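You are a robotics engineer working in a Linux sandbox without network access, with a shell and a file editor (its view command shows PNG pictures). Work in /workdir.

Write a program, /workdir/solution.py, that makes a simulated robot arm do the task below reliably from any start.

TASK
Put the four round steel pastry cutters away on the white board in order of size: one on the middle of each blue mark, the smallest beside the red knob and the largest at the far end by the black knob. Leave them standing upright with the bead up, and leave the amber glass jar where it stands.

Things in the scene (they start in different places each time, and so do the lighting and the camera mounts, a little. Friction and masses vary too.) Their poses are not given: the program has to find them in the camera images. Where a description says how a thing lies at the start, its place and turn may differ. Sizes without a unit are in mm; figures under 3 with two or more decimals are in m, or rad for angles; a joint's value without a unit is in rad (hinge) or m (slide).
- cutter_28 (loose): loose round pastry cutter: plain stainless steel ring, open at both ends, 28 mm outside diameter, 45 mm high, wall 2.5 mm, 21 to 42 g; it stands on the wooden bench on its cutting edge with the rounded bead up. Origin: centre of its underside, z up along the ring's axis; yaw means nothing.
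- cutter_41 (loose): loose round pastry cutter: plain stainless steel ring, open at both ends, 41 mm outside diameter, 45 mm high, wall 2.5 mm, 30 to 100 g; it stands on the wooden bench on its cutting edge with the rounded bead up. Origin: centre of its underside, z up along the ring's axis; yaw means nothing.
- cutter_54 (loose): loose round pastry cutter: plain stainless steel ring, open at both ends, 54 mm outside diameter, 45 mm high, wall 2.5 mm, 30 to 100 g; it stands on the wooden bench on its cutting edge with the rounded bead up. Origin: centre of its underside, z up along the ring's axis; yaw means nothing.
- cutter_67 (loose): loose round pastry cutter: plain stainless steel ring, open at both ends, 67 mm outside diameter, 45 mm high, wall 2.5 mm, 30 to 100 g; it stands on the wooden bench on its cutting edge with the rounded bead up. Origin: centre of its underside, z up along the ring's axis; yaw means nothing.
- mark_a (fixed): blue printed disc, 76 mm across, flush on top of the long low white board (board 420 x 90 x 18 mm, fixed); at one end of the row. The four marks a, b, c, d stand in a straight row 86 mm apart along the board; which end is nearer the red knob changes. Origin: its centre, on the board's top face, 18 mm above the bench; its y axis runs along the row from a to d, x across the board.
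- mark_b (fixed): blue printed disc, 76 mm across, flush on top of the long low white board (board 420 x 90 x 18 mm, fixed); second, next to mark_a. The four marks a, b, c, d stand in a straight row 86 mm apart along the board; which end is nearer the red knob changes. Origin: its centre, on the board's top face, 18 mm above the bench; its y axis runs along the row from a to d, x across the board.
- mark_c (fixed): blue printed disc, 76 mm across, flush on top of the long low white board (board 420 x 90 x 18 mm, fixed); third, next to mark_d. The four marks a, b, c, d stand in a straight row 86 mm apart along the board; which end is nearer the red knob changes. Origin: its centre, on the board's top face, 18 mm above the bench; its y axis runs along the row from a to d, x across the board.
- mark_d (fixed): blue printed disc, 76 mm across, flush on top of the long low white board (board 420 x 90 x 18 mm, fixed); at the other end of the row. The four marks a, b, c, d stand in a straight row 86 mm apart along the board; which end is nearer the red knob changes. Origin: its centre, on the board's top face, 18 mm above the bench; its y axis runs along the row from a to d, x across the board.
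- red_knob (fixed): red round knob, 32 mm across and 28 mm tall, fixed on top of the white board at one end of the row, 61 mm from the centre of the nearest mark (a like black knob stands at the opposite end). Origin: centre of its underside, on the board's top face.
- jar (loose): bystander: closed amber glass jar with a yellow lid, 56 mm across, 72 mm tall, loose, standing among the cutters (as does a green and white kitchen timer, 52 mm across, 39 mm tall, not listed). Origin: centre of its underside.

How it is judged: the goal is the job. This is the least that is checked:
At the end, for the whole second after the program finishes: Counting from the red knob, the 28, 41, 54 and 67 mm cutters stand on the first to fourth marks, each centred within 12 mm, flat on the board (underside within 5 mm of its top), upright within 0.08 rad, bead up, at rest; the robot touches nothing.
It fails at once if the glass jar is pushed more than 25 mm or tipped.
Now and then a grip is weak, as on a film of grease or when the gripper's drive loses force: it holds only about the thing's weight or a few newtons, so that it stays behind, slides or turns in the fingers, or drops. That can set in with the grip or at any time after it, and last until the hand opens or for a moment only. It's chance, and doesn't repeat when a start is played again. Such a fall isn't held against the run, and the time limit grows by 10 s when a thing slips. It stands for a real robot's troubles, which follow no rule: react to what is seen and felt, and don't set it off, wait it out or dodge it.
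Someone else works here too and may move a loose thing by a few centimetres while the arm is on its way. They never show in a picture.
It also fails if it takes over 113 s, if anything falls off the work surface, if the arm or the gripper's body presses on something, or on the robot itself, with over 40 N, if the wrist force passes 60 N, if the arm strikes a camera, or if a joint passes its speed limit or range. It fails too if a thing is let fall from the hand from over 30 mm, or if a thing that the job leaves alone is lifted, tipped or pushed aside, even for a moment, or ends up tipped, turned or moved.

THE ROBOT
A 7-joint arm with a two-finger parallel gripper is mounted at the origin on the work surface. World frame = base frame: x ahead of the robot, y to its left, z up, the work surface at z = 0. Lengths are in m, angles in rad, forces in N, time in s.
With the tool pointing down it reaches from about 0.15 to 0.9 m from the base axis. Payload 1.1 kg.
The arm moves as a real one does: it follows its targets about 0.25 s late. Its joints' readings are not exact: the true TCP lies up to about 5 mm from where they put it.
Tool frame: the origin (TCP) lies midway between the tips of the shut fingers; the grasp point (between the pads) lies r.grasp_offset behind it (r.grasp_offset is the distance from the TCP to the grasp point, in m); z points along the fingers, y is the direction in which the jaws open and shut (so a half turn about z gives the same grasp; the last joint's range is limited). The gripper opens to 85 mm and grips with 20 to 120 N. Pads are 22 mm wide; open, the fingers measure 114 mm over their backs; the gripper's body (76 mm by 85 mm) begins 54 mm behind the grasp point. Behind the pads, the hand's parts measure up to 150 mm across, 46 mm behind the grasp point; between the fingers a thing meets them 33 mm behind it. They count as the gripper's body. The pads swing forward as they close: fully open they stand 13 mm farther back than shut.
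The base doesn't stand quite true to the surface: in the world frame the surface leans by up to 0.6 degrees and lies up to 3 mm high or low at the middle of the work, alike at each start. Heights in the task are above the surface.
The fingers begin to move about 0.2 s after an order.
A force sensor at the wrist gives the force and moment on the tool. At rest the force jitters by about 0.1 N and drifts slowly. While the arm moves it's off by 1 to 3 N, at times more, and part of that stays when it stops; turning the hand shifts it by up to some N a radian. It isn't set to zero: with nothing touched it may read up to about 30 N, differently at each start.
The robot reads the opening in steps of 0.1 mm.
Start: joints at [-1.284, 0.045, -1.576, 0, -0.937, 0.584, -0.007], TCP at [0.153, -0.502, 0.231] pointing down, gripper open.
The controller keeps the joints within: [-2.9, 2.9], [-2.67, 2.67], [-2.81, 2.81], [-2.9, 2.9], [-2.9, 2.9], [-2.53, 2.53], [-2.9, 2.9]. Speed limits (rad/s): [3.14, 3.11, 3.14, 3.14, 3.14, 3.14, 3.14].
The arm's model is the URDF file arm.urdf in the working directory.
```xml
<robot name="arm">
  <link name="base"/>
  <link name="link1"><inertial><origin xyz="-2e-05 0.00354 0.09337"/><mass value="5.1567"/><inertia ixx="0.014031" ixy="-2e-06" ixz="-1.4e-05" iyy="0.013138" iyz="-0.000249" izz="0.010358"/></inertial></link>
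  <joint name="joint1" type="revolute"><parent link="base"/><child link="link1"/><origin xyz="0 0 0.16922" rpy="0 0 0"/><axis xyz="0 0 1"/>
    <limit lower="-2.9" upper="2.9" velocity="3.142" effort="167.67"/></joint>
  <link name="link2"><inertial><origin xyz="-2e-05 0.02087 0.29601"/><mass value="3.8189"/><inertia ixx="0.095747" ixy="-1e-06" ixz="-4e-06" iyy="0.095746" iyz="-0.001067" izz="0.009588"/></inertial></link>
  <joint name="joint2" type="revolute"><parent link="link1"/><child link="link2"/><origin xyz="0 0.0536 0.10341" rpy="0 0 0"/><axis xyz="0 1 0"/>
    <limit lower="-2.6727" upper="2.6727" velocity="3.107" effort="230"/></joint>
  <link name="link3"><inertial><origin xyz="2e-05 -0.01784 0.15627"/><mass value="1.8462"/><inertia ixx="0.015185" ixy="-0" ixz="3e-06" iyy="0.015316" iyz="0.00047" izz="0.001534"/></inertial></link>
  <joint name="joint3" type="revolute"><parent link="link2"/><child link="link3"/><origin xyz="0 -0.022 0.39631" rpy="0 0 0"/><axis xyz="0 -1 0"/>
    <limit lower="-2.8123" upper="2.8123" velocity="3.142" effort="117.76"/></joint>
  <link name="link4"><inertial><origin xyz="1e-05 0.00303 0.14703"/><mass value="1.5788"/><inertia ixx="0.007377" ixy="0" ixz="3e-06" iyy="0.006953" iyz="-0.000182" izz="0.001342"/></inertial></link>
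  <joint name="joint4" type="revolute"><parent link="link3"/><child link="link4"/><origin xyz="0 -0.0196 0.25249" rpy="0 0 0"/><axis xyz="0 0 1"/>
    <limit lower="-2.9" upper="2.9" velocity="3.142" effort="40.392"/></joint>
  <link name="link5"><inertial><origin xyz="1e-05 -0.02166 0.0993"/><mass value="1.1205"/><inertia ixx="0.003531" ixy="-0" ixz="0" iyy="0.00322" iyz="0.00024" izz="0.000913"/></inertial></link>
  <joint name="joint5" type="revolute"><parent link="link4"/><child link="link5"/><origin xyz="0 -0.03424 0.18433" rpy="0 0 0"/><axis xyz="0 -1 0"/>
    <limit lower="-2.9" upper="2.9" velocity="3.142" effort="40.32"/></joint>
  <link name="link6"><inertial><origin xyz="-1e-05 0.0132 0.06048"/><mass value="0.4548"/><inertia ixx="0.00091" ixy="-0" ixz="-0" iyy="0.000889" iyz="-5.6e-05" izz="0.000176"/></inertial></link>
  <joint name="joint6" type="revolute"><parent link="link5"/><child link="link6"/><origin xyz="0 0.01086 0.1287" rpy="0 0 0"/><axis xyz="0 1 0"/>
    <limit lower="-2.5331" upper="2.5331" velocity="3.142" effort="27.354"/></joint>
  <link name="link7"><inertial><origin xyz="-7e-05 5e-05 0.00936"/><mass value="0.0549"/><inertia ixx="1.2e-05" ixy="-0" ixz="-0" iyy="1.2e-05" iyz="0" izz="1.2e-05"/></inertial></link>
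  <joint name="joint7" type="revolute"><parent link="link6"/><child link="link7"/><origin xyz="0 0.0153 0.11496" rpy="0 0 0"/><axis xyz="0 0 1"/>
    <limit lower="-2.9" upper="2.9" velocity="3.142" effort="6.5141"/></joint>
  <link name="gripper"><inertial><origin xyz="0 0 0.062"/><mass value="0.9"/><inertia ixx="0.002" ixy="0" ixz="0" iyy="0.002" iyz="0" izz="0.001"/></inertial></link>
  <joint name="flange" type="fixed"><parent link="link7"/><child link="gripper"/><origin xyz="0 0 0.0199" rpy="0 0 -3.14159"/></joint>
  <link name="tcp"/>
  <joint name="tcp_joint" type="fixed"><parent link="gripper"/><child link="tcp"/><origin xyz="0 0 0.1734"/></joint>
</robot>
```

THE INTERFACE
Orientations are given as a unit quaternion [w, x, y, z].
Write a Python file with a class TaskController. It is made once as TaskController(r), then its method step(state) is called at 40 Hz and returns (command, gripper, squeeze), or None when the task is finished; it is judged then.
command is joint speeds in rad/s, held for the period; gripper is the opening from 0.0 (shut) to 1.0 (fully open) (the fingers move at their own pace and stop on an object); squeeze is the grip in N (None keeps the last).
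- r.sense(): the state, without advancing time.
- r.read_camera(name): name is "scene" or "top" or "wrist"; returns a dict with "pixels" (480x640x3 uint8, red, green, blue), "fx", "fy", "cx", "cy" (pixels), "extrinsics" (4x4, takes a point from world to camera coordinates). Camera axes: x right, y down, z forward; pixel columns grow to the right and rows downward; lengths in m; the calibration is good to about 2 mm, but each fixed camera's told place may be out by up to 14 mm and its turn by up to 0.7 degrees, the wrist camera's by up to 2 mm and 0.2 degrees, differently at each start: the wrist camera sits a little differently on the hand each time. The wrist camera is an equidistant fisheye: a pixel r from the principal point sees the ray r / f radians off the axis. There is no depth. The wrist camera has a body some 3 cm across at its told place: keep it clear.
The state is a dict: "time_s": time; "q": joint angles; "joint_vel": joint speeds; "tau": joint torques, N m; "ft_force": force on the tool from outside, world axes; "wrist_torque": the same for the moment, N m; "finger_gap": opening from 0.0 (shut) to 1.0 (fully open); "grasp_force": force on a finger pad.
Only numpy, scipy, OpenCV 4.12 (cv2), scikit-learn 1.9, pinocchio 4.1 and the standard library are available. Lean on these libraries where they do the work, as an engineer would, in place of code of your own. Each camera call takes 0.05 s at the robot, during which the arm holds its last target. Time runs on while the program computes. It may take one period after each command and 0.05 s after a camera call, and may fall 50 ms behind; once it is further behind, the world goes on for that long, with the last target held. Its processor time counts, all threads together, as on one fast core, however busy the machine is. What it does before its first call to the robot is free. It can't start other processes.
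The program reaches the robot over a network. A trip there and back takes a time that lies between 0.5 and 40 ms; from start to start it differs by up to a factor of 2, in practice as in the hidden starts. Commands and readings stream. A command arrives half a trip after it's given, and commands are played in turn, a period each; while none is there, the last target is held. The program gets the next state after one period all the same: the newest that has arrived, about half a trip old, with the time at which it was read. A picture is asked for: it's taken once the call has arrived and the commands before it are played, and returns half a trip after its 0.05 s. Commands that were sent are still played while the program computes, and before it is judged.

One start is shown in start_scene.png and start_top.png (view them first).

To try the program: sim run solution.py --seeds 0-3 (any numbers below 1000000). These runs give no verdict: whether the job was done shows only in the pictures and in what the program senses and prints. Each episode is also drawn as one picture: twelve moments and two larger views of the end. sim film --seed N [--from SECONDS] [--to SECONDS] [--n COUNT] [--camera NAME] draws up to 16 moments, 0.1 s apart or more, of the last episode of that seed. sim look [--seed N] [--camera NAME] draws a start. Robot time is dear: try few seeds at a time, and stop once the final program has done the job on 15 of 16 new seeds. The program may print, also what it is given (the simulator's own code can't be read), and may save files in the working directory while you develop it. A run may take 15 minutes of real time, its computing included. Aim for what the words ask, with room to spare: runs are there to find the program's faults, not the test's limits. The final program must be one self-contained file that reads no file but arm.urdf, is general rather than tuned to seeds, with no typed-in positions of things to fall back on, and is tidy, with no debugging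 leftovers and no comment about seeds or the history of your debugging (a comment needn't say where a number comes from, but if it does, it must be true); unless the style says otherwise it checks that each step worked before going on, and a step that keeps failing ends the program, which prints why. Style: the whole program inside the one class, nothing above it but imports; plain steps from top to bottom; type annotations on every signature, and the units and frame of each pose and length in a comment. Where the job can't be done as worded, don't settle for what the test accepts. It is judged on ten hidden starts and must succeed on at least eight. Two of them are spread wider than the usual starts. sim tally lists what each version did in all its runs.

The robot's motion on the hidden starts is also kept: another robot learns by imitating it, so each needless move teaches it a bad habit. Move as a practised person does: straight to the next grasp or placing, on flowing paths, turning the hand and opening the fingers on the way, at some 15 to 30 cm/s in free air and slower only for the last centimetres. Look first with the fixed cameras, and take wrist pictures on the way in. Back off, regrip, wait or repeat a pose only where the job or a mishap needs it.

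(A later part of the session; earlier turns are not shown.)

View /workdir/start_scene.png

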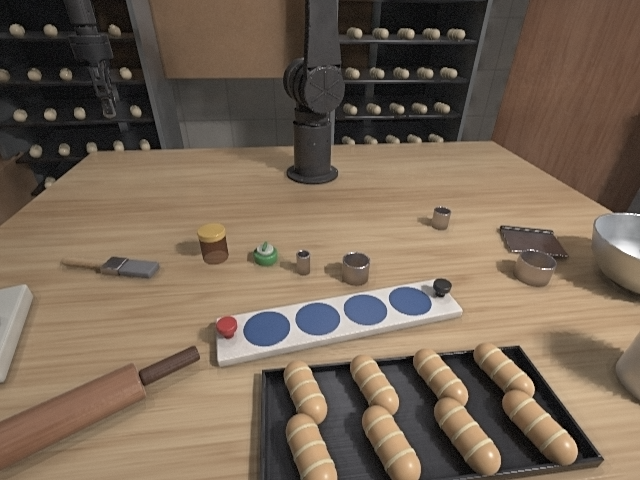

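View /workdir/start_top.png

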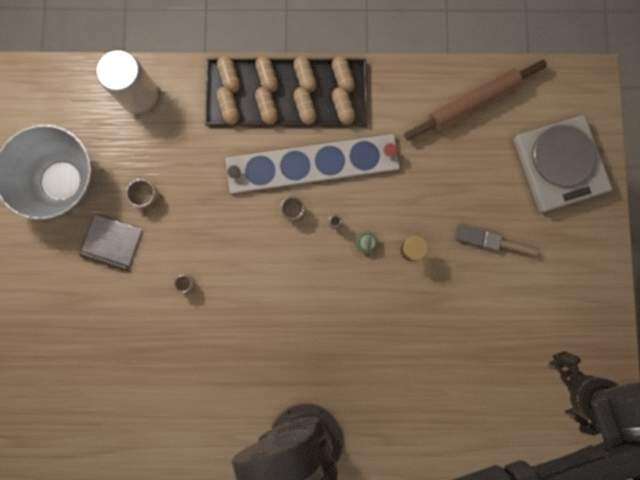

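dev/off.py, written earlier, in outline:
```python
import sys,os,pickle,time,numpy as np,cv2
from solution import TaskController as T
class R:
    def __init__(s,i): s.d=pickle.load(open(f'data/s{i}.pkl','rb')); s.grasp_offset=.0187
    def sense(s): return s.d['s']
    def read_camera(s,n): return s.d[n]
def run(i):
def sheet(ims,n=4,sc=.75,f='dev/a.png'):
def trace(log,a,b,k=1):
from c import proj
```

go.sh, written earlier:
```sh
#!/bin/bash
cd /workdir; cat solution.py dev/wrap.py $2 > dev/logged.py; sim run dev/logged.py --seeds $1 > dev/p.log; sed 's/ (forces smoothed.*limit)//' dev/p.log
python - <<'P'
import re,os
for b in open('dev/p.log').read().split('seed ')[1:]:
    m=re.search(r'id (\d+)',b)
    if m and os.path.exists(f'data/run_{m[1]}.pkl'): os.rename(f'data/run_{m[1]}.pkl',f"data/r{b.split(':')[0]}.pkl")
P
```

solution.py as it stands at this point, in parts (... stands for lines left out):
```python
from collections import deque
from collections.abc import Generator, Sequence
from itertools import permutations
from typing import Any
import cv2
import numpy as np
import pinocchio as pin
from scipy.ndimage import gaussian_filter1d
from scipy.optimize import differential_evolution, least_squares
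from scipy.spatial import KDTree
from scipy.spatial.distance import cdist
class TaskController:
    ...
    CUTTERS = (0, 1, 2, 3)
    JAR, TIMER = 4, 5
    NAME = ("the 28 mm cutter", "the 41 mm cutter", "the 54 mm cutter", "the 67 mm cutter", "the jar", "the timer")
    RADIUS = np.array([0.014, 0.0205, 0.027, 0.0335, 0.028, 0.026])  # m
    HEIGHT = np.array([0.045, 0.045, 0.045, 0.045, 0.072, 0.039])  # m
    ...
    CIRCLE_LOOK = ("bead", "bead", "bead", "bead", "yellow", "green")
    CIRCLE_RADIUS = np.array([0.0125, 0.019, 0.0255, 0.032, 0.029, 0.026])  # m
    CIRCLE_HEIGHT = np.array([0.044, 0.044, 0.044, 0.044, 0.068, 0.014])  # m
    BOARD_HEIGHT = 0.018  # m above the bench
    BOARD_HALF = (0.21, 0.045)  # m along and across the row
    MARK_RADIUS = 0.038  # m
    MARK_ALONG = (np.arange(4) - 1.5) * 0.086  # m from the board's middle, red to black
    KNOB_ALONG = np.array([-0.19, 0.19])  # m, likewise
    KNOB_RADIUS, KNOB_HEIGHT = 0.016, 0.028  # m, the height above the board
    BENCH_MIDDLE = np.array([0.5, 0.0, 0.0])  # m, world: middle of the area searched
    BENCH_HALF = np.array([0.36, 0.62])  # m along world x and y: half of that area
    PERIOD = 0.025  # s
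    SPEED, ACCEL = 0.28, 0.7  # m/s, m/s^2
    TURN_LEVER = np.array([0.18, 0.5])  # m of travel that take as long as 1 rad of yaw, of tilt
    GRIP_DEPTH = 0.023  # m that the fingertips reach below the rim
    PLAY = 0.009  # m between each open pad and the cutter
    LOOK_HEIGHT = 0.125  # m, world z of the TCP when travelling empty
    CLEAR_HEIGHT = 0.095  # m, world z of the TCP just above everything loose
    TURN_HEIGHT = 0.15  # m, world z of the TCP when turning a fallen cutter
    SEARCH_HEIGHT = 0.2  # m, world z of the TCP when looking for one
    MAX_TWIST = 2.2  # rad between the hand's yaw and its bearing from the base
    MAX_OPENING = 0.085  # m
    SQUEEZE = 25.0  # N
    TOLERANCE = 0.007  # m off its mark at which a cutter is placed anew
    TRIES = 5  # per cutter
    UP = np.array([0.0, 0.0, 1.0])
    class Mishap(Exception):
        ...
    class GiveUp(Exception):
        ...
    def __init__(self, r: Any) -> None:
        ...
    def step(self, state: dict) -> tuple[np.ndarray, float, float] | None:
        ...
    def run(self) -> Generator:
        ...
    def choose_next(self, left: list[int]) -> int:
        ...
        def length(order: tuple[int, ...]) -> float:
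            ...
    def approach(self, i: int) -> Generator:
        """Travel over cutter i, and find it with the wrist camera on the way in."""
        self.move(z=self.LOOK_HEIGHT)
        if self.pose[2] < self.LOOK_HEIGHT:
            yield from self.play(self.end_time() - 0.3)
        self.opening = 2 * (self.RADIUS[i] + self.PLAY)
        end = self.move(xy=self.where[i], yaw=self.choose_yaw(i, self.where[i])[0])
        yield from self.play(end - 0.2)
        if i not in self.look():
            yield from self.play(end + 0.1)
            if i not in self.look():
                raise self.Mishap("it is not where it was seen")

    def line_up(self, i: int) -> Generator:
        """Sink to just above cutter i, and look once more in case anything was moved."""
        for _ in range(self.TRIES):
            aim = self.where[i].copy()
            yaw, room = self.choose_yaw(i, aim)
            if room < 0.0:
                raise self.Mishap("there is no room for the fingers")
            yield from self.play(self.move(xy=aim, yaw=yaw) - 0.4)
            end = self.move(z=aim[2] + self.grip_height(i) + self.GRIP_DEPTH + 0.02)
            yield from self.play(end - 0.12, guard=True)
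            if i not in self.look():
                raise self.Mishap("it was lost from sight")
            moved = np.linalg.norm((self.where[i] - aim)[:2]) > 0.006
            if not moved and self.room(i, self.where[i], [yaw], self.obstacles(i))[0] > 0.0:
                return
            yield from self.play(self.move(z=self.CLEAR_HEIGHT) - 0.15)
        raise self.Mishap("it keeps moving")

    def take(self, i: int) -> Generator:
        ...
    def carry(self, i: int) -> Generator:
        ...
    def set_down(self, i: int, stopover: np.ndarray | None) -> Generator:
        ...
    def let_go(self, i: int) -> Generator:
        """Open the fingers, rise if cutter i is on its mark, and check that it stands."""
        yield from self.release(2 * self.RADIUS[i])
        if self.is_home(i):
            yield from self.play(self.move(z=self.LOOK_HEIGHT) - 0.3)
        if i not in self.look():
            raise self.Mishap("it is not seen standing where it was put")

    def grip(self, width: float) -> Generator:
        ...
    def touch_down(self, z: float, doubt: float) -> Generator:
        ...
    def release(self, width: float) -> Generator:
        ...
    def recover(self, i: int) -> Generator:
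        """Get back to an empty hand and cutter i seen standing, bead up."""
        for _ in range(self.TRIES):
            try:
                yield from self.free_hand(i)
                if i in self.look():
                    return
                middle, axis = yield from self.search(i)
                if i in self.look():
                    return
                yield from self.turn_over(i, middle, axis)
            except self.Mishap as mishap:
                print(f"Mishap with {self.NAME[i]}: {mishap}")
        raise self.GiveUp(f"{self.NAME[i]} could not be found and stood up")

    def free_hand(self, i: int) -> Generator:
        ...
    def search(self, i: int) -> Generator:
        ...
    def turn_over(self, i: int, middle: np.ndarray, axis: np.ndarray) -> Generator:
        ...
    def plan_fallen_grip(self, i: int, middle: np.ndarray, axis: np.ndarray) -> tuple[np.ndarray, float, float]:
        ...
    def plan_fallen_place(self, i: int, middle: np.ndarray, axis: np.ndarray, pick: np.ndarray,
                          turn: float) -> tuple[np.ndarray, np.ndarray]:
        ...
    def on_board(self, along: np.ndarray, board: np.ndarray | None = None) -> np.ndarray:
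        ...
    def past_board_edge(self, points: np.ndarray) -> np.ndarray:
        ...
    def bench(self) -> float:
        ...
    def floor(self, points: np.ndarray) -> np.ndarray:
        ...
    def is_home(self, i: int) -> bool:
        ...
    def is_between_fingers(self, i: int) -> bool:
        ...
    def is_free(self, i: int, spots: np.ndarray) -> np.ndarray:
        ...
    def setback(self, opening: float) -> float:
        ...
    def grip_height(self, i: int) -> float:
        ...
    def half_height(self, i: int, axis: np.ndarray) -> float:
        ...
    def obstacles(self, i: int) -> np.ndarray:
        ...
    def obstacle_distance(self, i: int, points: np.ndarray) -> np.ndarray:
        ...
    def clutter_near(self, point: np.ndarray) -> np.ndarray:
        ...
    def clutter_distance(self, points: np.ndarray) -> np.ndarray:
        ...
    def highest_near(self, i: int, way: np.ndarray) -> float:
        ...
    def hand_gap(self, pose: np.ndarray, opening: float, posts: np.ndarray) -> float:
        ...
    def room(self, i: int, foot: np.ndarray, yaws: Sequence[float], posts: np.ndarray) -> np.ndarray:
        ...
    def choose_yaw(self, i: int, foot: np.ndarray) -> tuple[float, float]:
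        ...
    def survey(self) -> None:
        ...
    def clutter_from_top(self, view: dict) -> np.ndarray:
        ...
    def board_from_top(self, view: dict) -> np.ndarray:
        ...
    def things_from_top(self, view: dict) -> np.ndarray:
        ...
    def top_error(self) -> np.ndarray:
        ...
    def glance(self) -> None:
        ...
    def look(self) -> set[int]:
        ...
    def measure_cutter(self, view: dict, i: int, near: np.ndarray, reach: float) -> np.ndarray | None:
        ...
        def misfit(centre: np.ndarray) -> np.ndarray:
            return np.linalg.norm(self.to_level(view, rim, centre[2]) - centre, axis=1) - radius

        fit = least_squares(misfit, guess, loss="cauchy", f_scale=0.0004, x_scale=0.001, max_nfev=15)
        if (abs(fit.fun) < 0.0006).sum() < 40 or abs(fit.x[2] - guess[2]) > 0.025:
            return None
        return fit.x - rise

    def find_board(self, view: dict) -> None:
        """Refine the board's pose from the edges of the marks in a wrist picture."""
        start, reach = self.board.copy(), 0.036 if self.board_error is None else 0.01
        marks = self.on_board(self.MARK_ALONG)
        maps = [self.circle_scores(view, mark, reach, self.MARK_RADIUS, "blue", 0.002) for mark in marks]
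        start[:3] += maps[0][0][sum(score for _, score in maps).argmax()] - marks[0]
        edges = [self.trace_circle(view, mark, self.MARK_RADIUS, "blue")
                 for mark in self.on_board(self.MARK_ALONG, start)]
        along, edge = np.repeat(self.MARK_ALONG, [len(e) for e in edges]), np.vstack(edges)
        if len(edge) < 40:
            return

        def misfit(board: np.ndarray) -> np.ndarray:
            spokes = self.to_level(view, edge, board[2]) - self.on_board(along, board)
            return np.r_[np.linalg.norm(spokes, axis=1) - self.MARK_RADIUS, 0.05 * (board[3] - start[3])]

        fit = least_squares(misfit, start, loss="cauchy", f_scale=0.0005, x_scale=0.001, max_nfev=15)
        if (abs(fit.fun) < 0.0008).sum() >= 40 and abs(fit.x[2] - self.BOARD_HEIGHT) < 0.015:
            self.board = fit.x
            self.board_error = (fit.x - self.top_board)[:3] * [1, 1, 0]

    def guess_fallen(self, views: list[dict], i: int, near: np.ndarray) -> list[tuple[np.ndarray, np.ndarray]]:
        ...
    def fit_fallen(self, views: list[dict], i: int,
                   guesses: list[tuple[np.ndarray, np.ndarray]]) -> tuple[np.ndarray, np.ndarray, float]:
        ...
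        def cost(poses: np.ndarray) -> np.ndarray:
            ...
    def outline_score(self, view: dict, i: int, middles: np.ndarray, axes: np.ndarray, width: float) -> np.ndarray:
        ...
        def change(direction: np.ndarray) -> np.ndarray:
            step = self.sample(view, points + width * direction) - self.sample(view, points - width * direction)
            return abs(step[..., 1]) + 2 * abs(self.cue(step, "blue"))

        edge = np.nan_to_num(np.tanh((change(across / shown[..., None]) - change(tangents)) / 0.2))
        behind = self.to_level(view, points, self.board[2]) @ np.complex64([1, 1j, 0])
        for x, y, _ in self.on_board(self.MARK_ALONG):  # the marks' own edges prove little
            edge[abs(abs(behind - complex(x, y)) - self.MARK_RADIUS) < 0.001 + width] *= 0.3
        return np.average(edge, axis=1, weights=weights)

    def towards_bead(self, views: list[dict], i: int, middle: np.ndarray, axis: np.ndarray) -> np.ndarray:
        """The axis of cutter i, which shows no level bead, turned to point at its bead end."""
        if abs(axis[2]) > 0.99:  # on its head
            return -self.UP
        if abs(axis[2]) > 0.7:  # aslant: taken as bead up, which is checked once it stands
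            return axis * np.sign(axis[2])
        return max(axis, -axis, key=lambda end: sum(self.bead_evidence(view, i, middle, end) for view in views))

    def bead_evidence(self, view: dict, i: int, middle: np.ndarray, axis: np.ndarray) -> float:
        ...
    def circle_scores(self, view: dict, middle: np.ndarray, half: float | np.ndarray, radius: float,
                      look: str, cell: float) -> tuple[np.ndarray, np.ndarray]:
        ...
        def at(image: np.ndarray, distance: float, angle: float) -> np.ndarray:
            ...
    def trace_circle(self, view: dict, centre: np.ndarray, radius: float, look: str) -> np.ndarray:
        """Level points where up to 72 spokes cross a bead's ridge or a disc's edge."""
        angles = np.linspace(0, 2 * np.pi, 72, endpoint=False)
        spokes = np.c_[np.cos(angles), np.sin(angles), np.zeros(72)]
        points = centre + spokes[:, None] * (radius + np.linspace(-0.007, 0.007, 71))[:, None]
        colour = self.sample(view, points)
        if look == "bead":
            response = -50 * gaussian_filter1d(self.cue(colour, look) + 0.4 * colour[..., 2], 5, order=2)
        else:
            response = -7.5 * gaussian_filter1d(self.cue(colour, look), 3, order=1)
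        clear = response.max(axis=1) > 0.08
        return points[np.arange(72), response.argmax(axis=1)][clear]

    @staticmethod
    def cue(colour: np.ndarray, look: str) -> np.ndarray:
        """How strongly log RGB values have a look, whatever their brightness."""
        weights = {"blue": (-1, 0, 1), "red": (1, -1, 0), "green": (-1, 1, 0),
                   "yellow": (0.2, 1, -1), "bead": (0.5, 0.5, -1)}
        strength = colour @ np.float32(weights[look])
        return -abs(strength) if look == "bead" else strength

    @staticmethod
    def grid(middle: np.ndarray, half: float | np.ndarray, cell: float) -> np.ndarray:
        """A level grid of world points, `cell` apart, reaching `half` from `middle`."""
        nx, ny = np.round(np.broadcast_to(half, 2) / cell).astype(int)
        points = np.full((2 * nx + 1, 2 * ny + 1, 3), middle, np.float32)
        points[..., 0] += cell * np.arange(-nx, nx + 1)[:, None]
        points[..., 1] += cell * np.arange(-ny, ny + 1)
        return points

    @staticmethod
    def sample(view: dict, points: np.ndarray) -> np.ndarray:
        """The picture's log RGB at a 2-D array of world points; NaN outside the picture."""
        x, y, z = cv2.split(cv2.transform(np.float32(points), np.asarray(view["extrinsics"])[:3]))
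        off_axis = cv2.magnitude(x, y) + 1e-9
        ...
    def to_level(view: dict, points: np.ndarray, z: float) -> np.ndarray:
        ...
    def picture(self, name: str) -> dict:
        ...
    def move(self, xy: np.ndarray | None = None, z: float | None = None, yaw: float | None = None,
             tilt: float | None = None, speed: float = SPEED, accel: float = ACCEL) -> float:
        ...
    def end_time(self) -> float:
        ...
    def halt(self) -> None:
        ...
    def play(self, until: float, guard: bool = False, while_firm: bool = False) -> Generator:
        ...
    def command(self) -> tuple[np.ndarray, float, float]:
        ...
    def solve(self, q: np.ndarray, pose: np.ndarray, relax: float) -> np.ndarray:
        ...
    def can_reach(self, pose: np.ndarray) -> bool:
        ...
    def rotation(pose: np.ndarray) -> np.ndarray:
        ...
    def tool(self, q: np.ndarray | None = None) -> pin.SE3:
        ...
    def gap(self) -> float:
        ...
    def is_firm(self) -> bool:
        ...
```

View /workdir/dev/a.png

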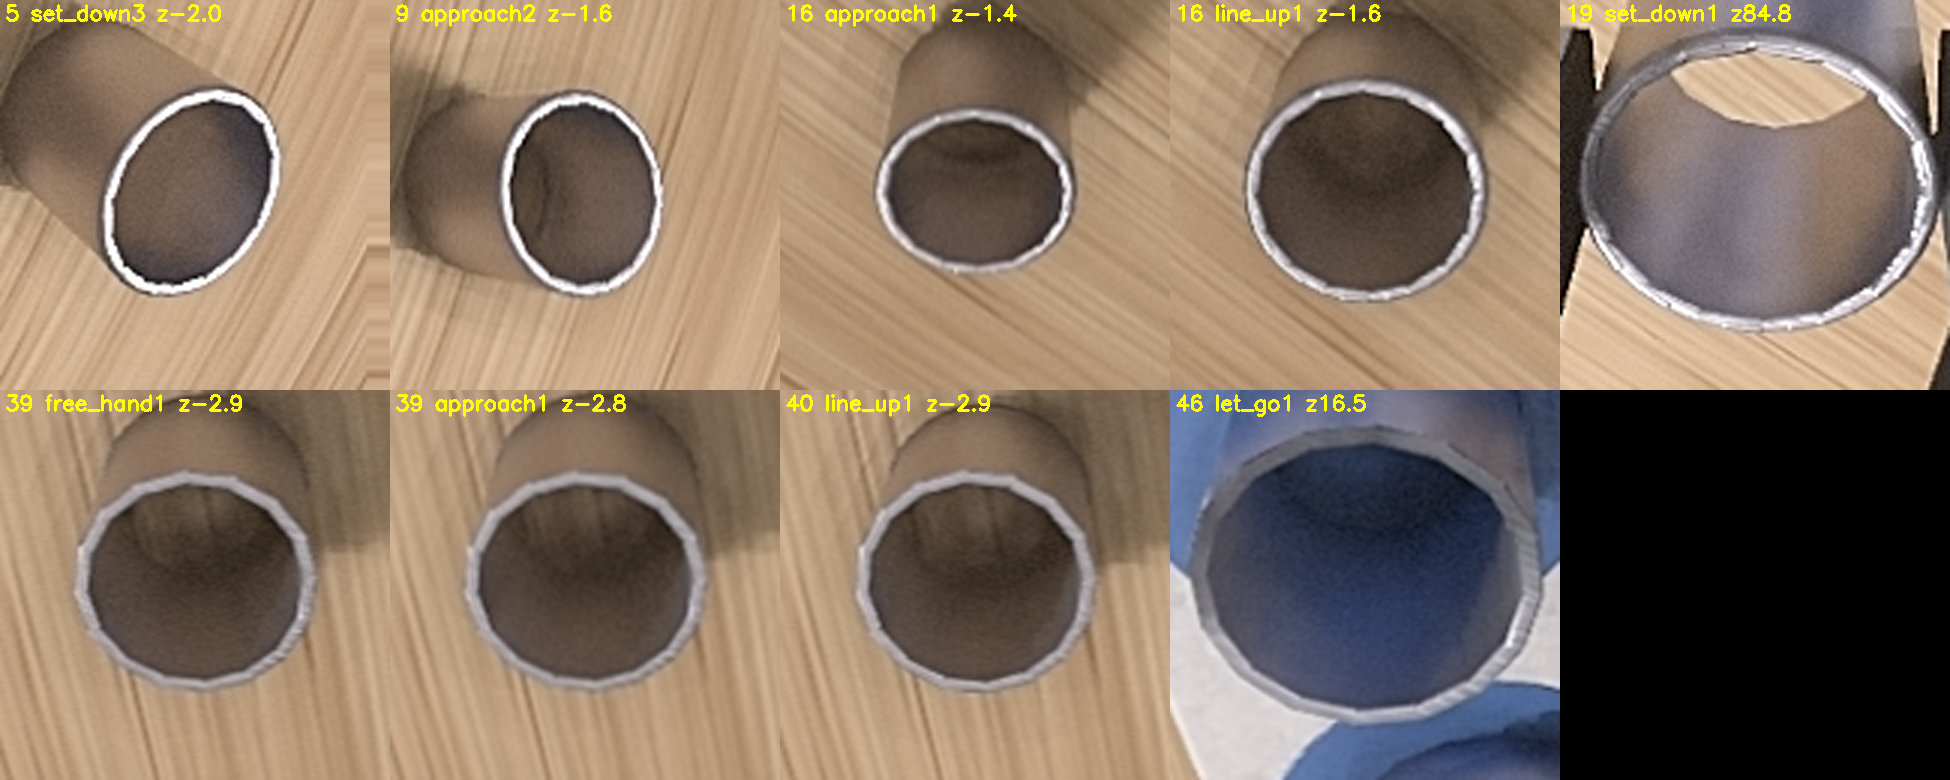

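```bash
cd /workdir/dev; cat > bead.py <<'E'
from off import *
from scipy.ndimage import gaussian_filter1d as G
c=T(R(0))
def met(p,i,f):
    a=np.linspace(0,2*np.pi,int(c.RADIUS[i]*2*np.pi/.0005),endpoint=False); sp=np.c_[np.cos(a),np.sin(a),0*a]
    rr=np.linspace(-.004,.004,41)
    L=c.sample(p,f+[0,0,.044]+sp[:,None]*(c.CIRCLE_RADIUS[i]+rr)[:,None])[...,1]
    L=G(L,1.5,axis=0,mode='wrap'); crest=L[:,15:26].max(1)
    j=np.mean(abs(crest-G(crest,6,mode='wrap')))
    fl=np.minimum(crest,L[:,34:].mean(1))-L[:,22:32].min(1)
    top=np.sort(L[:,12:29],axis=1)
    return j,np.mean(fl),np.median(top[:,-1]-top[:,-8])
for s in map(int,sys.argv[1:]):
    log,pics,ev=run(s)
    for p,n in zip(pics,pics[1:]):
        if p['name']!='wrist' or not p['ph'].startswith(('reach','line','free','recover')): continue
        i=int(p['ph'][-1]); f=c.measure_cutter(p,i,n['where'][i],.03)
        if f is not None and np.linalg.norm(c.tool(p['q']).translation[:2]-f[:2])<.012: print(s,i,f"{p['t']:.0f} {p['eye'][2]:.2f}",np.round(met(p,i,f),3))
E
python bead.py 0 1 2 3 904
```

```text
0 2 3 0.24 [0.019 0.262 0.304]
0 2 7 0.24 [0.019 0.272 0.318]
0 1 12 0.24 [0.016 0.278 0.371]
0 0 18 0.25 [0.009 0.287 0.35 ]
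0 0 22 0.24 [0.01  0.303 0.322]
0 3 28 0.24 [0.014 0.262 0.424]
1 3 3 0.24 [0.038 0.225 0.309]
1 0 8 0.25 [0.032 0.204 0.248]
1 2 14 0.24 [0.026 0.281 0.266]
1 1 20 0.24 [0.029 0.254 0.291]
2 0 3 0.24 [0.041 0.249 0.328]
2 1 9 0.24 [0.036 0.308 0.369]
2 2 14 0.24 [0.024 0.304 0.279]
2 3 17 0.24 [0.04  0.217 0.356]
3 0 3 0.24 [0.029 0.238 0.263]
3 1 9 0.24 [0.039 0.337 0.282]
3 2 14 0.24 [0.023 0.268 0.25 ]
3 3 19 0.24 [0.026 0.232 0.307]
904 3 2 0.24 [0.031 0.252 0.239]
904 2 9 0.24 [0.025 0.246 0.244]
904 1 16 0.24 [0.026 0.25  0.315]
904 1 39 0.24 [0.016 0.095 0.138]
904 1 40 0.24 [0.015 0.086 0.144]
904 0 48 0.24 [0.026 0.216 0.263]
```

```bash
cd /workdir; cat > dev/ed.py <<'E'
s=open('/workdir/solution.py').read()
def rep(a,b):
    global s
    assert s.count(a)==1,(a,s.count(a)); s=s.replace(a,b); open('/workdir/solution.py','w').write(s)
E
cd dev; python - <<'E'
from ed import rep
rep('''                if i in self.look():
                    return
                middle, axis = yield from self.search(i)
                if i in self.look():
                    return
''','''                standing = i in self.look()
                if not standing:
                    middle, axis = yield from self.search(i)
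                    standing = abs(axis[2]) > 0.97 and i in self.look()
                if standing:
                    yield from self.play(self.move(xy=self.where[i], z=self.CLEAR_HEIGHT) + 0.1)
                    if i not in self.look():
                        continue
                    if self.shows_bead(self.picture("wrist"), i):
                        return
                    middle, axis = self.where[i] + self.HEIGHT[i] / 2 * self.UP, -self.UP
''')
rep('''        for _ in range(self.TRIES):
            try:
                yield from self.free_hand''','''        for _ in range(self.TRIES + 1):
            try:
                yield from self.free_hand''')
rep('''        """The axis of cutter i, which shows no level bead, turned to point at its bead end."""
        if abs(axis[2]) > 0.99:  # on its head
            return -self.UP
''','''        """The axis of fallen cutter i, turned to point at its bead end."""
''')
rep('''    def towards_bead(''','''    def shows_bead(self, view: dict, i: int) -> bool:
        """Whether standing cutter i's rim has the bead's bright crest or dark flank; the edge is evenly grey."""
        spokes = self.spokes(self.where[i] + self.CIRCLE_HEIGHT[i] * self.UP, self.CIRCLE_RADIUS[i], 0.004, 240)
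        light = gaussian_filter1d(self.sample(view, spokes)[..., 1], 1.5, axis=0, mode="wrap")
        rim = np.sort(light[:, 12:29])
        crest = np.median(rim[:, -1] - rim[:, -8])
        flank = np.mean(np.minimum(rim[:, -1], light[:, 34:].mean(axis=1)) - light[:, 22:32].min(axis=1))
        return bool(crest > 0.19 or flank > 0.16)

    def towards_bead(''')
rep('''        angles = np.linspace(0, 2 * np.pi, 72, endpoint=False)
        spokes = np.c_[np.cos(angles), np.sin(angles), np.zeros(72)]
        points = centre + spokes[:, None] * (radius + np.linspace(-0.007, 0.007, 71))[:, None]
''','''        points = self.spokes(centre, radius, 0.007, 72)
''')
rep('''    @staticmethod
    def grid(''','''    @staticmethod
    def spokes(centre: np.ndarray, radius: float, half: float, count: int) -> np.ndarray:
        """Rows of world points 0.2 mm apart that cross a level circle, reaching `half` to either side."""
        angles = np.linspace(0, 2 * np.pi, count, endpoint=False)
        distances = radius + np.linspace(-half, half, round(half / 0.0001) + 1)
        return centre + np.c_[np.cos(angles), np.sin(angles), np.zeros(count)][:, None] * distances[:, None]

    @staticmethod
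    def grid(''')
rep('''        self.move(z=self.LOOK_HEIGHT)
        if self.pose[2] < self.LOOK_HEIGHT:''','''        if np.linalg.norm(self.where[i, :2] - self.goal[:2]) > 0.02 or self.goal[2] < self.CLEAR_HEIGHT:
            self.move(z=self.LOOK_HEIGHT)
        if self.pose[2] < self.goal[2]:''')
E
./go.sh 5-10
```

```text
seed 5: ran (27.07 s, 0.28 s of it while the program computed)
  peaks: {'wrist_N': 23.05, 'joint_speed': 0.23}
  printed:
    id 577634
    All four cutters stand on their marks.
    off mm [0.7 1.3 1.5 2.8]
seed 6: ran (27.72 s, 0.28 s of it while the program computed)
  peaks: {'wrist_N': 21.44, 'joint_speed': 0.21}
  printed:
    id 285205
    All four cutters stand on their marks.
    off mm [1.1 3.2 2.1 2.2]
seed 7: ran (33.52 s, 0.28 s of it while the program computed)
  peaks: {'wrist_N': 23.79, 'joint_speed': 0.19}
  printed:
    id 867639
    The grip on the 28 mm cutter went slack.
    All four cutters stand on their marks.
    off mm [1.4 0.7 1.7 2. ]
seed 8: ran (101.59 s, 3.73 s of it while the program computed)
  peaks: {'wrist_N': 22.36, 'joint_speed': 0.66}; upsets: ['cutter_28 was moved 16 mm at 1.9 s']
  printed:
    id 415698
      t=8.9 let_go0
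    Mishap with the 28 mm cutter: it is not seen standing where it was put
       plan [-0. -0. -1.] [ 0.6215  0.254   0.039   0.7584 -0.7854] 0.028 1.5707963267948966
       fit [0.5069 0.1627 0.0112] [-0.7307  0.6827 -0.0035] 0.8567237612976517
       fit [0.5067 0.1627 0.0118] [-0.7341  0.679   0.0001] 0.8732485262794737
       plan [-0.7341  0.679   0.0001] [ 0.508   0.1615  0.0101 -0.7464 -0.7853] 0.028 1.5706817362457977
      t=69.6 let_go3
    Mishap with the 67 mm cutter: it is not seen standing where it was put
       fit [ 0.6332 -0.0117  0.0304] [0.01   0.1382 0.9904] 0.928696989048605
       fit [ 0.6336 -0.0133  0.0295] [0.0037 0.2284 0.9736] 0.9242883919498387
       plan [0.0037 0.2284 0.9736] [ 0.6335 -0.0149  0.0152 -1.5869 -0.1152] 0.067 0.23043691902902044
      t=98.6 let_go1
    Mishap with the 41 mm cutter: it is not seen standing where it was put
    All four cutters stand on their marks.
    off mm [2.1 0.6 2.9 5.3]
seed 9: ran (29.38 s, 0.21 s of it while the program computed)
  peaks: {'wrist_N': 20.15, 'joint_speed': 0.41}; upsets: ['cutter_28 was moved 22 mm at 8.6 s']
  printed:
    id 107917
    All four cutters stand on their marks.
    off mm [6.5 1.  2.1 2.6]
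seed 10: ran (57.73 s, 2.2 s of it while the program computed)
  peaks: {'wrist_N': 24.76, 'joint_speed': 0.43}
  printed:
    id 996121
      t=8.8 let_go3
    Mishap with the 67 mm cutter: it is not seen standing where it was put
       fit [0.6376 0.1804 0.0253] [ 0.0592 -0.1397  0.9884] 0.9077931267191981
       fit [0.6372 0.182  0.028 ] [ 0.0167 -0.2325  0.9725] 0.9233598685945137
       plan [ 0.0167 -0.2325  0.9725] [ 0.6371  0.1837  0.0137  1.6427 -0.1176] 0.067 0.23524779843052357
    The grip on the 54 mm cutter went slack.
    All four cutters stand on their marks.
    off mm [4.1 2.1 1.6 0.6]
seed 5 drawn, picture: /workdir/pics/film_39_5.png
seed 6 drawn, picture: /workdir/pics/film_39_6.png
seed 7 drawn, picture: /workdir/pics/film_39_7.png
seed 8 drawn, picture: /workdir/pics/film_39_8.png
seed 9 drawn, picture: /workdir/pics/film_39_9.png
seed 10 drawn, picture: /workdir/pics/film_39_10.png
6 run
```

```bash
cd /workdir/dev; python - <<'E'
from off import *
o=[]
for s,a,b in((8,4,11),(8,66,71),(8,96,101),(10,4,10.5),(9,11,15.5)):
    log,pics,ev=run(s); print(s); print('\n'.join(e[:150] for e in ev if a<float(e.split()[0])<b))
    o+=([p['pixels'] for p in pics if p['name']=='wrist' and a<p['t']<b]*2)[:3]
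sheet(o,6,.5)
log=run(10)[0]; trace(log,6.3,8.9,4); print([round(l[1][3],2) for l in log[:360:20]])
E
```

View /workdir/dev/a.png

```text
8
6.07 set_down0
6.07 board [ 0.6231  0.1233  0.0163 -1.5499] True
6.07 touch_down
8.28 let_go0
8.93 look let_go0 {} 0.016
8.93 MISHAP it is not seen standing where it was put
8.93 recover0
8.93 free_hand0
9.78 look free_hand0 {0: [0.6203, 0.2529, 0.0183], 2: [0.4685, 0.2897, -0.0046]} 0.012
10.03 look free_hand0 {0: [0.6203, 0.2528, 0.0183], 2: [0.4686, 0.2896, -0.0046]} 0.011
10.03 turn_over0
10.03 plan 0 [0.6203 0.2528 0.0408] [-0. -0. -1.] [ 0.6215  0.254   0.039   0.7584 -0.7854] 0.028 1.5707963267948966
8
66.66 set_down3
66.66 board [ 0.6281  0.1222  0.017  -1.5453] True
66.66 touch_down
68.97 let_go3
69.62 look let_go3 {2: [0.6291, 0.0782, 0.0194]} 0.017
69.62 MISHAP it is not seen standing where it was put
69.62 recover3
69.62 free_hand3
70.50 look free_hand3 {2: [0.6293, 0.0782, 0.0194]} 0.020
70.50 search3
8
97.92 let_go1
98.58 look let_go1 {2: [0.6263, 0.0775, 0.0193]} 0.021
98.58 MISHAP it is not seen standing where it was put
98.58 recover1
98.58 free_hand1
99.43 look free_hand1 {0: [0.6236, 0.2523, 0.0167], 1: [0.6233, 0.1666, 0.0184], 2: [0.6263, 0.0775, 0.019]} 0.022
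99.69 look free_hand1 {0: [0.6237, 0.252, 0.0168], 1: [0.6231, 0.1667, 0.0179], 2: [0.6263, 0.0775, 0.0186]} 0.023
10
5.82 set_down3
5.82 board [0.6185 0.0467 0.0166 1.4298] True
5.82 touch_down
8.09 let_go3
8.75 look let_go3 {} 0.018
8.75 MISHAP it is not seen standing where it was put
8.75 recover3
8.75 free_hand3
9.60 look free_hand3 {0: [0.4964, 0.1089, -0.0011]} 0.016
9.60 search3
9
12.22 set_down0
12.22 board [0.6641 0.0616 0.018  1.5063] True
12.22 touch_down
14.81 let_go0
15.46 look let_go0 {0: [0.6608, -0.0651, 0.0304]} 0.010
15.46 approach1
6.32 touch_down   zc 51.7 z 65.8 dxy [-3.6 -0.8] F [ 0.8 -0.4 -2.3] gap 66.4 gf 28.3
6.42 touch_down   zc 50.5 z 58.1 dxy [-2.4 -0.5] F [ 0.  -0.2 -1.7] gap 66.4 gf 28.3
6.52 touch_down   zc 49.3 z 54.5 dxy [-1.4 -0.2] F [ 0.  -0.1 -1.2] gap 66.4 gf 28.3
6.62 touch_down   zc 48.1 z 52.9 dxy [-0.1  0.1] F [-0.1  0.1 -0.9] gap 66.4 gf 28.3
6.72 touch_down   zc 46.9 z 51.6 dxy [1.  0.4] F [ 0.  -0.1 -0.7] gap 66.4 gf 28.3
6.82 touch_down   zc 45.7 z 50.3 dxy [1.8 0.6] F [ 0.1 -0.  -0.9] gap 66.4 gf 28.3
6.92 touch_down   zc 44.5 z 48.8 dxy [1.4 0.5] F [ 0.1 -0.1 -0.9] gap 66.4 gf 28.3
7.02 touch_down   zc 43.3 z 47.4 dxy [1.  0.5] F [-0.  0. -1.] gap 66.4 gf 28.3
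7.12 touch_down   zc 42.1 z 46.1 dxy [0.9 0.4] F [-0.  -0.1 -1. ] gap 66.4 gf 28.3
7.22 touch_down   zc 40.9 z 44.8 dxy [0.7 0.4] F [ 0.1 -0.2 -1.2] gap 66.4 gf 28.3
7.32 touch_down   zc 39.7 z 43.6 dxy [0.7 0.4] F [ 0.1 -0.1 -0.8] gap 66.4 gf 28.3
7.42 touch_down   zc 38.5 z 42.4 dxy [0.6 0.3] F [ 0.   0.  -0.9] gap 66.4 gf 28.3
7.52 touch_down   zc 37.3 z 41.2 dxy [0.6 0.3] F [-0.1 -0.1 -0.6] gap 66.4 gf 28.3
7.62 touch_down   zc 36.1 z 40.0 dxy [0.6 0.3] F [-0.1 -0.1 -0.8] gap 66.4 gf 28.3
7.72 touch_down   zc 34.9 z 38.8 dxy [0.6 0.3] F [-0.  -0.2 -0.8] gap 66.4 gf 28.3
7.82 touch_down   zc 33.7 z 37.6 dxy [0.6 0.3] F [ 0.1 -0.  -0.9] gap 66.4 gf 28.3
7.92 touch_down   zc 32.5 z 36.4 dxy [0.7 0.3] F [-0.1 -0.4 -0.8] gap 66.4 gf 28.3
8.02 touch_down   zc 31.3 z 35.2 dxy [0.7 0.3] F [-0.1 -0.3 -1.1] gap 66.4 gf 28.3
8.12 let_go3      zc 32.6 z 34.6 dxy [0.8 0.3] F [-2.   0.   6.4] gap 66.4 gf 28.8
8.28 let_go3      zc 34.6 z 34.6 dxy [1.3 0.5] F [-2.4 -0.5  9.5] gap 66.4 gf 29.1
8.38 let_go3      zc 35.3 z 34.2 dxy [1.5 0.5] F [-0.1  0.1 -0.3] gap 76.5 gf 0.0
8.47 let_go3      zc 42.2 z 34.2 dxy [0.8 0.3] F [ 0.1 -0.   0.2] gap 85.0 gf 0.0
8.57 let_go3      zc 59.5 z 34.4 dxy [0.1 0.1] F [-0.1 -0.  -0.1] gap 85.0 gf 0.0
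8.68 let_go3      zc 83.8 z 37.7 dxy [-0.5 -0.1] F [-0.2 -0.2 -1. ] gap 85.0 gf 0.0
8.82 free_hand3   zc 91.5 z 60.6 dxy [-0.3  0. ] F [-0.4  0.3 -1.3] gap 85.0 gf 0.0
[np.float64(-1.28), np.float64(-1.28), np.float64(-1.28), np.float64(-1.28), np.float64(-1.28), np.float64(-1.28), np.float64(-1.28), np.float64(-1.28), np.float64(-1.28), np.float64(-1.28), np.float64(-1.28), np.float64(-1.28), np.float64(-1.28), np.float64(-1.28), np.float64(-1.28), np.float64(-1.28), np.float64(-1.28), np.float64(-1.28)]
```

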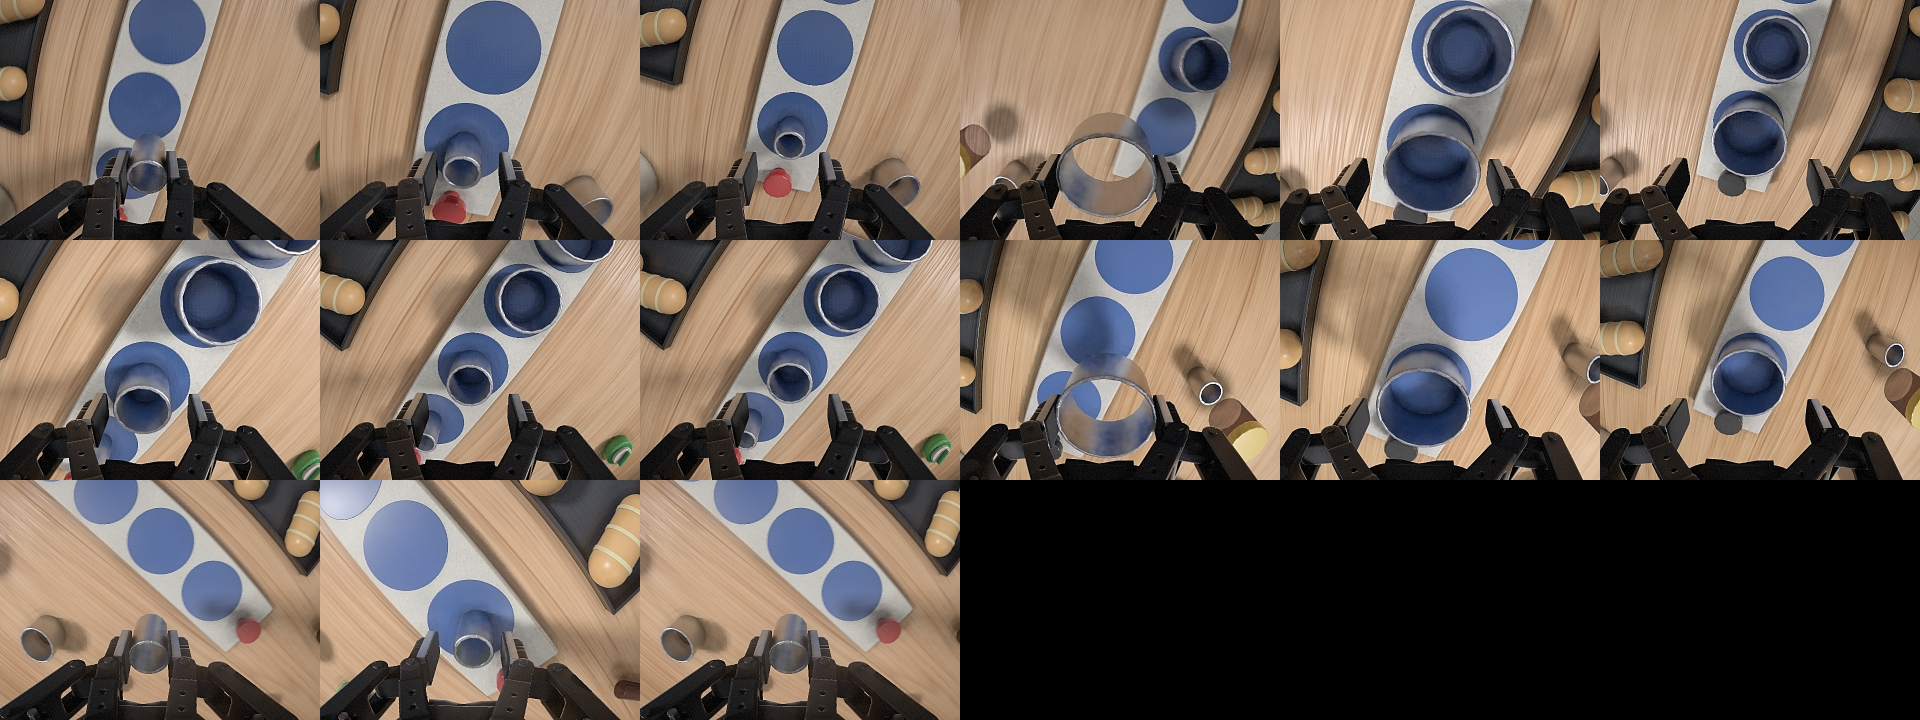

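```bash
cd /workdir/dev; python - <<'E'
from ed import rep
rep('''    def find_board(''','''    def best_rim(self, view: dict, i: int, feet: np.ndarray) -> tuple[int, float]:
        """Which of these world places of upright cutter i best shows a rim, lit or dull, and how well."""
        feet = feet.reshape(-1, 1, 3)
        spokes = self.spokes(self.CIRCLE_HEIGHT[i] * self.UP, self.CIRCLE_RADIUS[i], 0.0026, 40)
        inside, inner, outer, outside = (self.sample(view, feet + spokes[:, k]) for k in (0, 10, 16, 26))
        edges = np.minimum(self.contrast(inner - inside), self.contrast(outer - outside))
        score = np.nan_to_num(np.tanh(edges / 0.25)).mean(axis=1)
        return score.argmax(), score.max()

    def find_board(''')
rep('''            step = self.sample(view, points + width * direction) - self.sample(view, points - width * direction)
            return abs(step[..., 1]) + 2 * abs(self.cue(step, "blue"))
''','''            step = width * direction
            return self.contrast(self.sample(view, points + step) - self.sample(view, points - step))
''')
rep('''    @staticmethod
    def cue(''','''    def contrast(self, difference: np.ndarray) -> np.ndarray:
        """The size of a difference of log RGB values, in brightness and hue together."""
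        return abs(difference[..., 1]) + 2 * abs(self.cue(difference, "blue"))

    @staticmethod
    def cue(''')
E
cat > rim.py <<'E'
from off import *
c=T(R(0))
for s in map(int,sys.argv[1:]):
    log,pics,ev=run(s)
    for p in pics:
        if p['name']!='wrist': continue
        c.board=p['board']
        if p['ph'][:-1]=='set_down':
            i=int(p['ph'][-1]); h=c.tool(p['q']); F=np.array([(0,y,c.grip_height(i)+z) for y in np.arange(-3,3.1,1)/1e3 for z in np.arange(-4,23)/1e3])
            k,sc=c.best_rim(p,i,F@h.rotation.T+h.translation); k2,s2=c.best_rim(p,i,(F+[0,.009,0])@h.rotation.T+h.translation)
            print(s,i,f'hand y{F[k,1]*1e3:3.0f} z{(F[k,2]-c.grip_height(i))*1e3:3.0f} {sc:.2f} neg {s2:.2f}',end=' | ')
        if p['ph'][:-1]=='let_go':
            i=int(p['ph'][-1]); g=c.grid(p['where'][i],.012,.001).reshape(-1,3); t=time.process_time(); k,sc=c.best_rim(p,i,g); t=time.process_time()-t
            m=c.measure_cutter(p,i,p['where'][i],.03)
            print(((g[k]-p['where'][i])[:2]*1e3).round(),f'{sc:.2f} neg',np.round([c.best_rim(p,j,g)[1] for j in range(4) if j!=i],2),np.round([c.best_rim(p,i,c.grid(mk,.012,.001))[1] for j,mk in enumerate(c.on_board(c.MARK_ALONG)) if j!=i],2),None if m is None else ((m-p['where'][i])*1e3).round(1))
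E
python rim.py 0 1 5 6 7 8 9 10 904
```

```text
0 2 hand y  2 z  1 0.96 neg 0.71 | [ 1. -1.] 0.87 neg [0.74 0.72 0.64] [0.   0.42 0.33] [ 1.5 -0.1 -0. ]
0 1 hand y  3 z  2 0.96 neg 0.77 | [3. 1.] 0.90 neg [0.81 0.65 0.52] [0.5  0.83 0.  ] [1.9 0.5 0.8]
0 0 hand y  3 z  2 0.92 neg 0.74 | [2. 3.] 0.91 neg [0.62 0.56 0.52] [0.9 0.  0. ] [2.2 0.8 2.6]
0 3 hand y  1 z  5 0.77 neg 0.58 | [1. 3.] 0.93 neg [0.6 0.7 0.7] [0.   0.   0.34] [0.9 1.9 1.2]
1 3 hand y  0 z  1 0.91 neg 0.61 | [3. 1.] 0.88 neg [0.7  0.73 0.7 ] [0.   0.   0.39] [ 1.7 -0.1  1.7]
1 0 hand y  2 z  2 0.81 neg 0.70 | [2. 1.] 0.90 neg [0.61 0.59 0.6 ] [0.2 0.  0. ] [1.4 0.3 1.2]
1 2 hand y  0 z  2 0.89 neg 0.55 | [2. 2.] 0.84 neg [0.71 0.77 0.63] [0.   0.46 0.6 ] [1.2 0.1 0.9]
1 1 hand y  1 z  1 0.89 neg 0.58 | [3. 1.] 0.85 neg [0.75 0.62 0.55] [0.52 0.7  0.  ] [2.  0.6 0.8]
5 0 hand y  0 z  3 0.94 neg 0.73 | [-0.  2.] 0.89 neg [0.6  0.54 0.57] [0.63 0.   0.  ] [-0.2  0.2  2.2]
5 2 hand y  2 z  1 0.94 neg 0.72 | [2. 0.] 0.85 neg [0.81 0.81 0.65] [0.   0.35 0.45] [ 1.5 -0.3  0.4]
5 3 hand y  1 z  4 0.84 neg 0.68 | [0. 1.] 0.88 neg [0.62 0.73 0.68] [0.   0.   0.53] [-0.   2.2  0.2]
5 1 hand y  2 z  2 0.93 neg 0.78 | [2. 0.] 0.90 neg [0.86 0.7  0.64] [0.54 0.53 0.  ] [1.3 0.3 1.1]
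6 0 hand y  3 z  0 0.84 neg 0.71 | [-1.  2.] 0.79 neg [0.63 0.6  0.6 ] [0.54 0.   0.  ] [-0.7 -4.3 10.6]
6 3 hand y  2 z  1 0.87 neg 0.61 | [-2. -0.] 0.85 neg [0.64 0.75 0.63] [0.   0.   0.33] [-1.5  0.2  0.6]
6 2 hand y  2 z  1 0.91 neg 0.68 | [2. 1.] 0.78 neg [0.75 0.73 0.71] [0.   0.21 0.38] [ 1.9  1.6 -0.1]
6 1 hand y  2 z  2 0.90 neg 0.72 | [3. 3.] 0.81 neg [0.84 0.68 0.61] [0.49 0.47 0.  ] [2.9 1.4 1. ]
7 2 hand y  1 z  0 0.93 neg 0.59 | [-0.  1.] 0.91 neg [0.78 0.76 0.71] [0.   0.27 0.45] [ 0.1  0.5 -0.1]
7 3 hand y  1 z  1 0.97 neg 0.66 | [-0.  0.] 0.91 neg [0.63 0.67 0.65] [0.   0.05 0.57] [ 0.2 -0.2  0.2]
7 0 hand y  0 z  0 0.83 neg 0.66 | [0. 2.] 0.86 neg [0.72 0.7  0.68] [0. 0. 0.] [0.4 1.1 0.6]
7 0 hand y -3 z -1 0.77 neg 0.67 | [ 0. -0.] 0.88 neg [0.65 0.64 0.62] [0.6 0.  0. ] [ 0.2 -0.9  1.8]
7 1 hand y  1 z  1 0.85 neg 0.65 | [-0.  2.] 0.87 neg [0.82 0.71 0.67] [0.56 0.55 0.  ] [0.6 0.3 1.2]
8 0 hand y  0 z -3 0.85 neg 0.68 | [-1.  2.] 0.87 neg [0.61 0.58 0.6 ] [0.24 0.   0.  ] None
8 0 hand y  0 z  2 0.84 neg 0.72 | [2. 0.] 0.86 neg [0.65 0.57 0.58] [0.72 0.   0.  ] [1.  1.4 2.5]
8 2 hand y  1 z -2 0.88 neg 0.56 | [ 2. -1.] 0.87 neg [0.78 0.76 0.64] [0.19 0.31 0.53] [1.2 0.1 2.2]
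8 3 hand y  0 z  2 0.94 neg 0.56 | [ 3. -2.] 0.87 neg [0.61 0.66 0.68] [0.  0.  0.5] None
8 3 hand y  1 z  1 0.91 neg 0.62 | [4. 3.] 0.83 neg [0.69 0.71 0.69] [0.   0.   0.29] [2.1 0.3 3.1]
8 1 hand y  1 z -1 0.92 neg 0.61 | [-2.  2.] 0.92 neg [0.81 0.65 0.55] [0.62 0.86 0.3 ] None
9 3 hand y  2 z  0 0.84 neg 0.60 | [2. 1.] 0.81 neg [0.41 0.53 0.52] [0.   0.03 0.3 ] [2.3 0.4 1.8]
9 0 hand y  2 z  0 0.67 neg 0.51 | [-0. -3.] 0.83 neg [0.56 0.46 0.47] [0.26 0.03 0.  ] [ 5.   2.1 12.3]
9 1 hand y  2 z  0 0.79 neg 0.54 | [-0. -1.] 0.91 neg [0.6  0.6  0.49] [0.61 0.23 0.22] [3.2 1.8 8.6]
9 2 hand y  1 z -1 0.85 neg 0.57 | [ 2. -0.] 0.96 neg [0.61 0.63 0.58] [0.   0.48 0.58] [ 2.  -0.6 -0.5]
10 3 hand y  0 z  1 0.91 neg 0.60 | [0. 1.] 0.91 neg [0.63 0.68 0.69] [0.   0.05 0.32] None
10 3 hand y  1 z  1 0.92 neg 0.70 | [ 2. -1.] 0.92 neg [0.73 0.73 0.73] [0.   0.   0.36] [ 1.  -0.2  0.8]
10 1 hand y  0 z  0 0.92 neg 0.65 | [ 1. -1.] 0.96 neg [0.88 0.67 0.52] [0.42 0.23 0.  ] [ 1.2 -0.4  1.4]
10 0 hand y -1 z  2 0.88 neg 0.69 | [ 3. -3.] 0.86 neg [0.65 0.56 0.54] [0.87 0.21 0.  ] [ 1.9 -1.3  2.4]
10 2 hand y  0 z  1 0.94 neg 0.61 | [ 1. -0.] 0.96 neg [0.64 0.61 0.79] [0. 0. 0.] [0.7 0.4 0.7]
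10 2 hand y  0 z  1 0.85 neg 0.66 | [1. 1.] 0.91 neg [0.7  0.7  0.66] [0.   0.29 0.8 ] [0.5 0.7 0.5]
904 3 hand y  2 z  1 0.95 neg 0.70 | [0. 1.] 0.84 neg [0.62 0.67 0.64] [0.   0.   0.35] [-0.4  0.4  1.2]
904 2 hand y  1 z  1 0.93 neg 0.59 | [1. 1.] 0.90 neg [0.67 0.63 0.59] [0.04 0.28 0.64] [2.  0.5 1.1]
904 1 hand y  1 z  1 0.88 neg 0.61 | 904 1 hand y  1 z  1 0.91 neg 0.61 | [2. 1.] 0.91 neg [0.69 0.64 0.55] [0.27 0.37 0.  ] [ 1.9  0.6 -0.4]
904 0 hand y  1 z  1 0.88 neg 0.61 | [ 1. -2.] 0.90 neg [0.61 0.57 0.6 ] [0.36 0.   0.  ] [ 1.  -1.   0.8]
```

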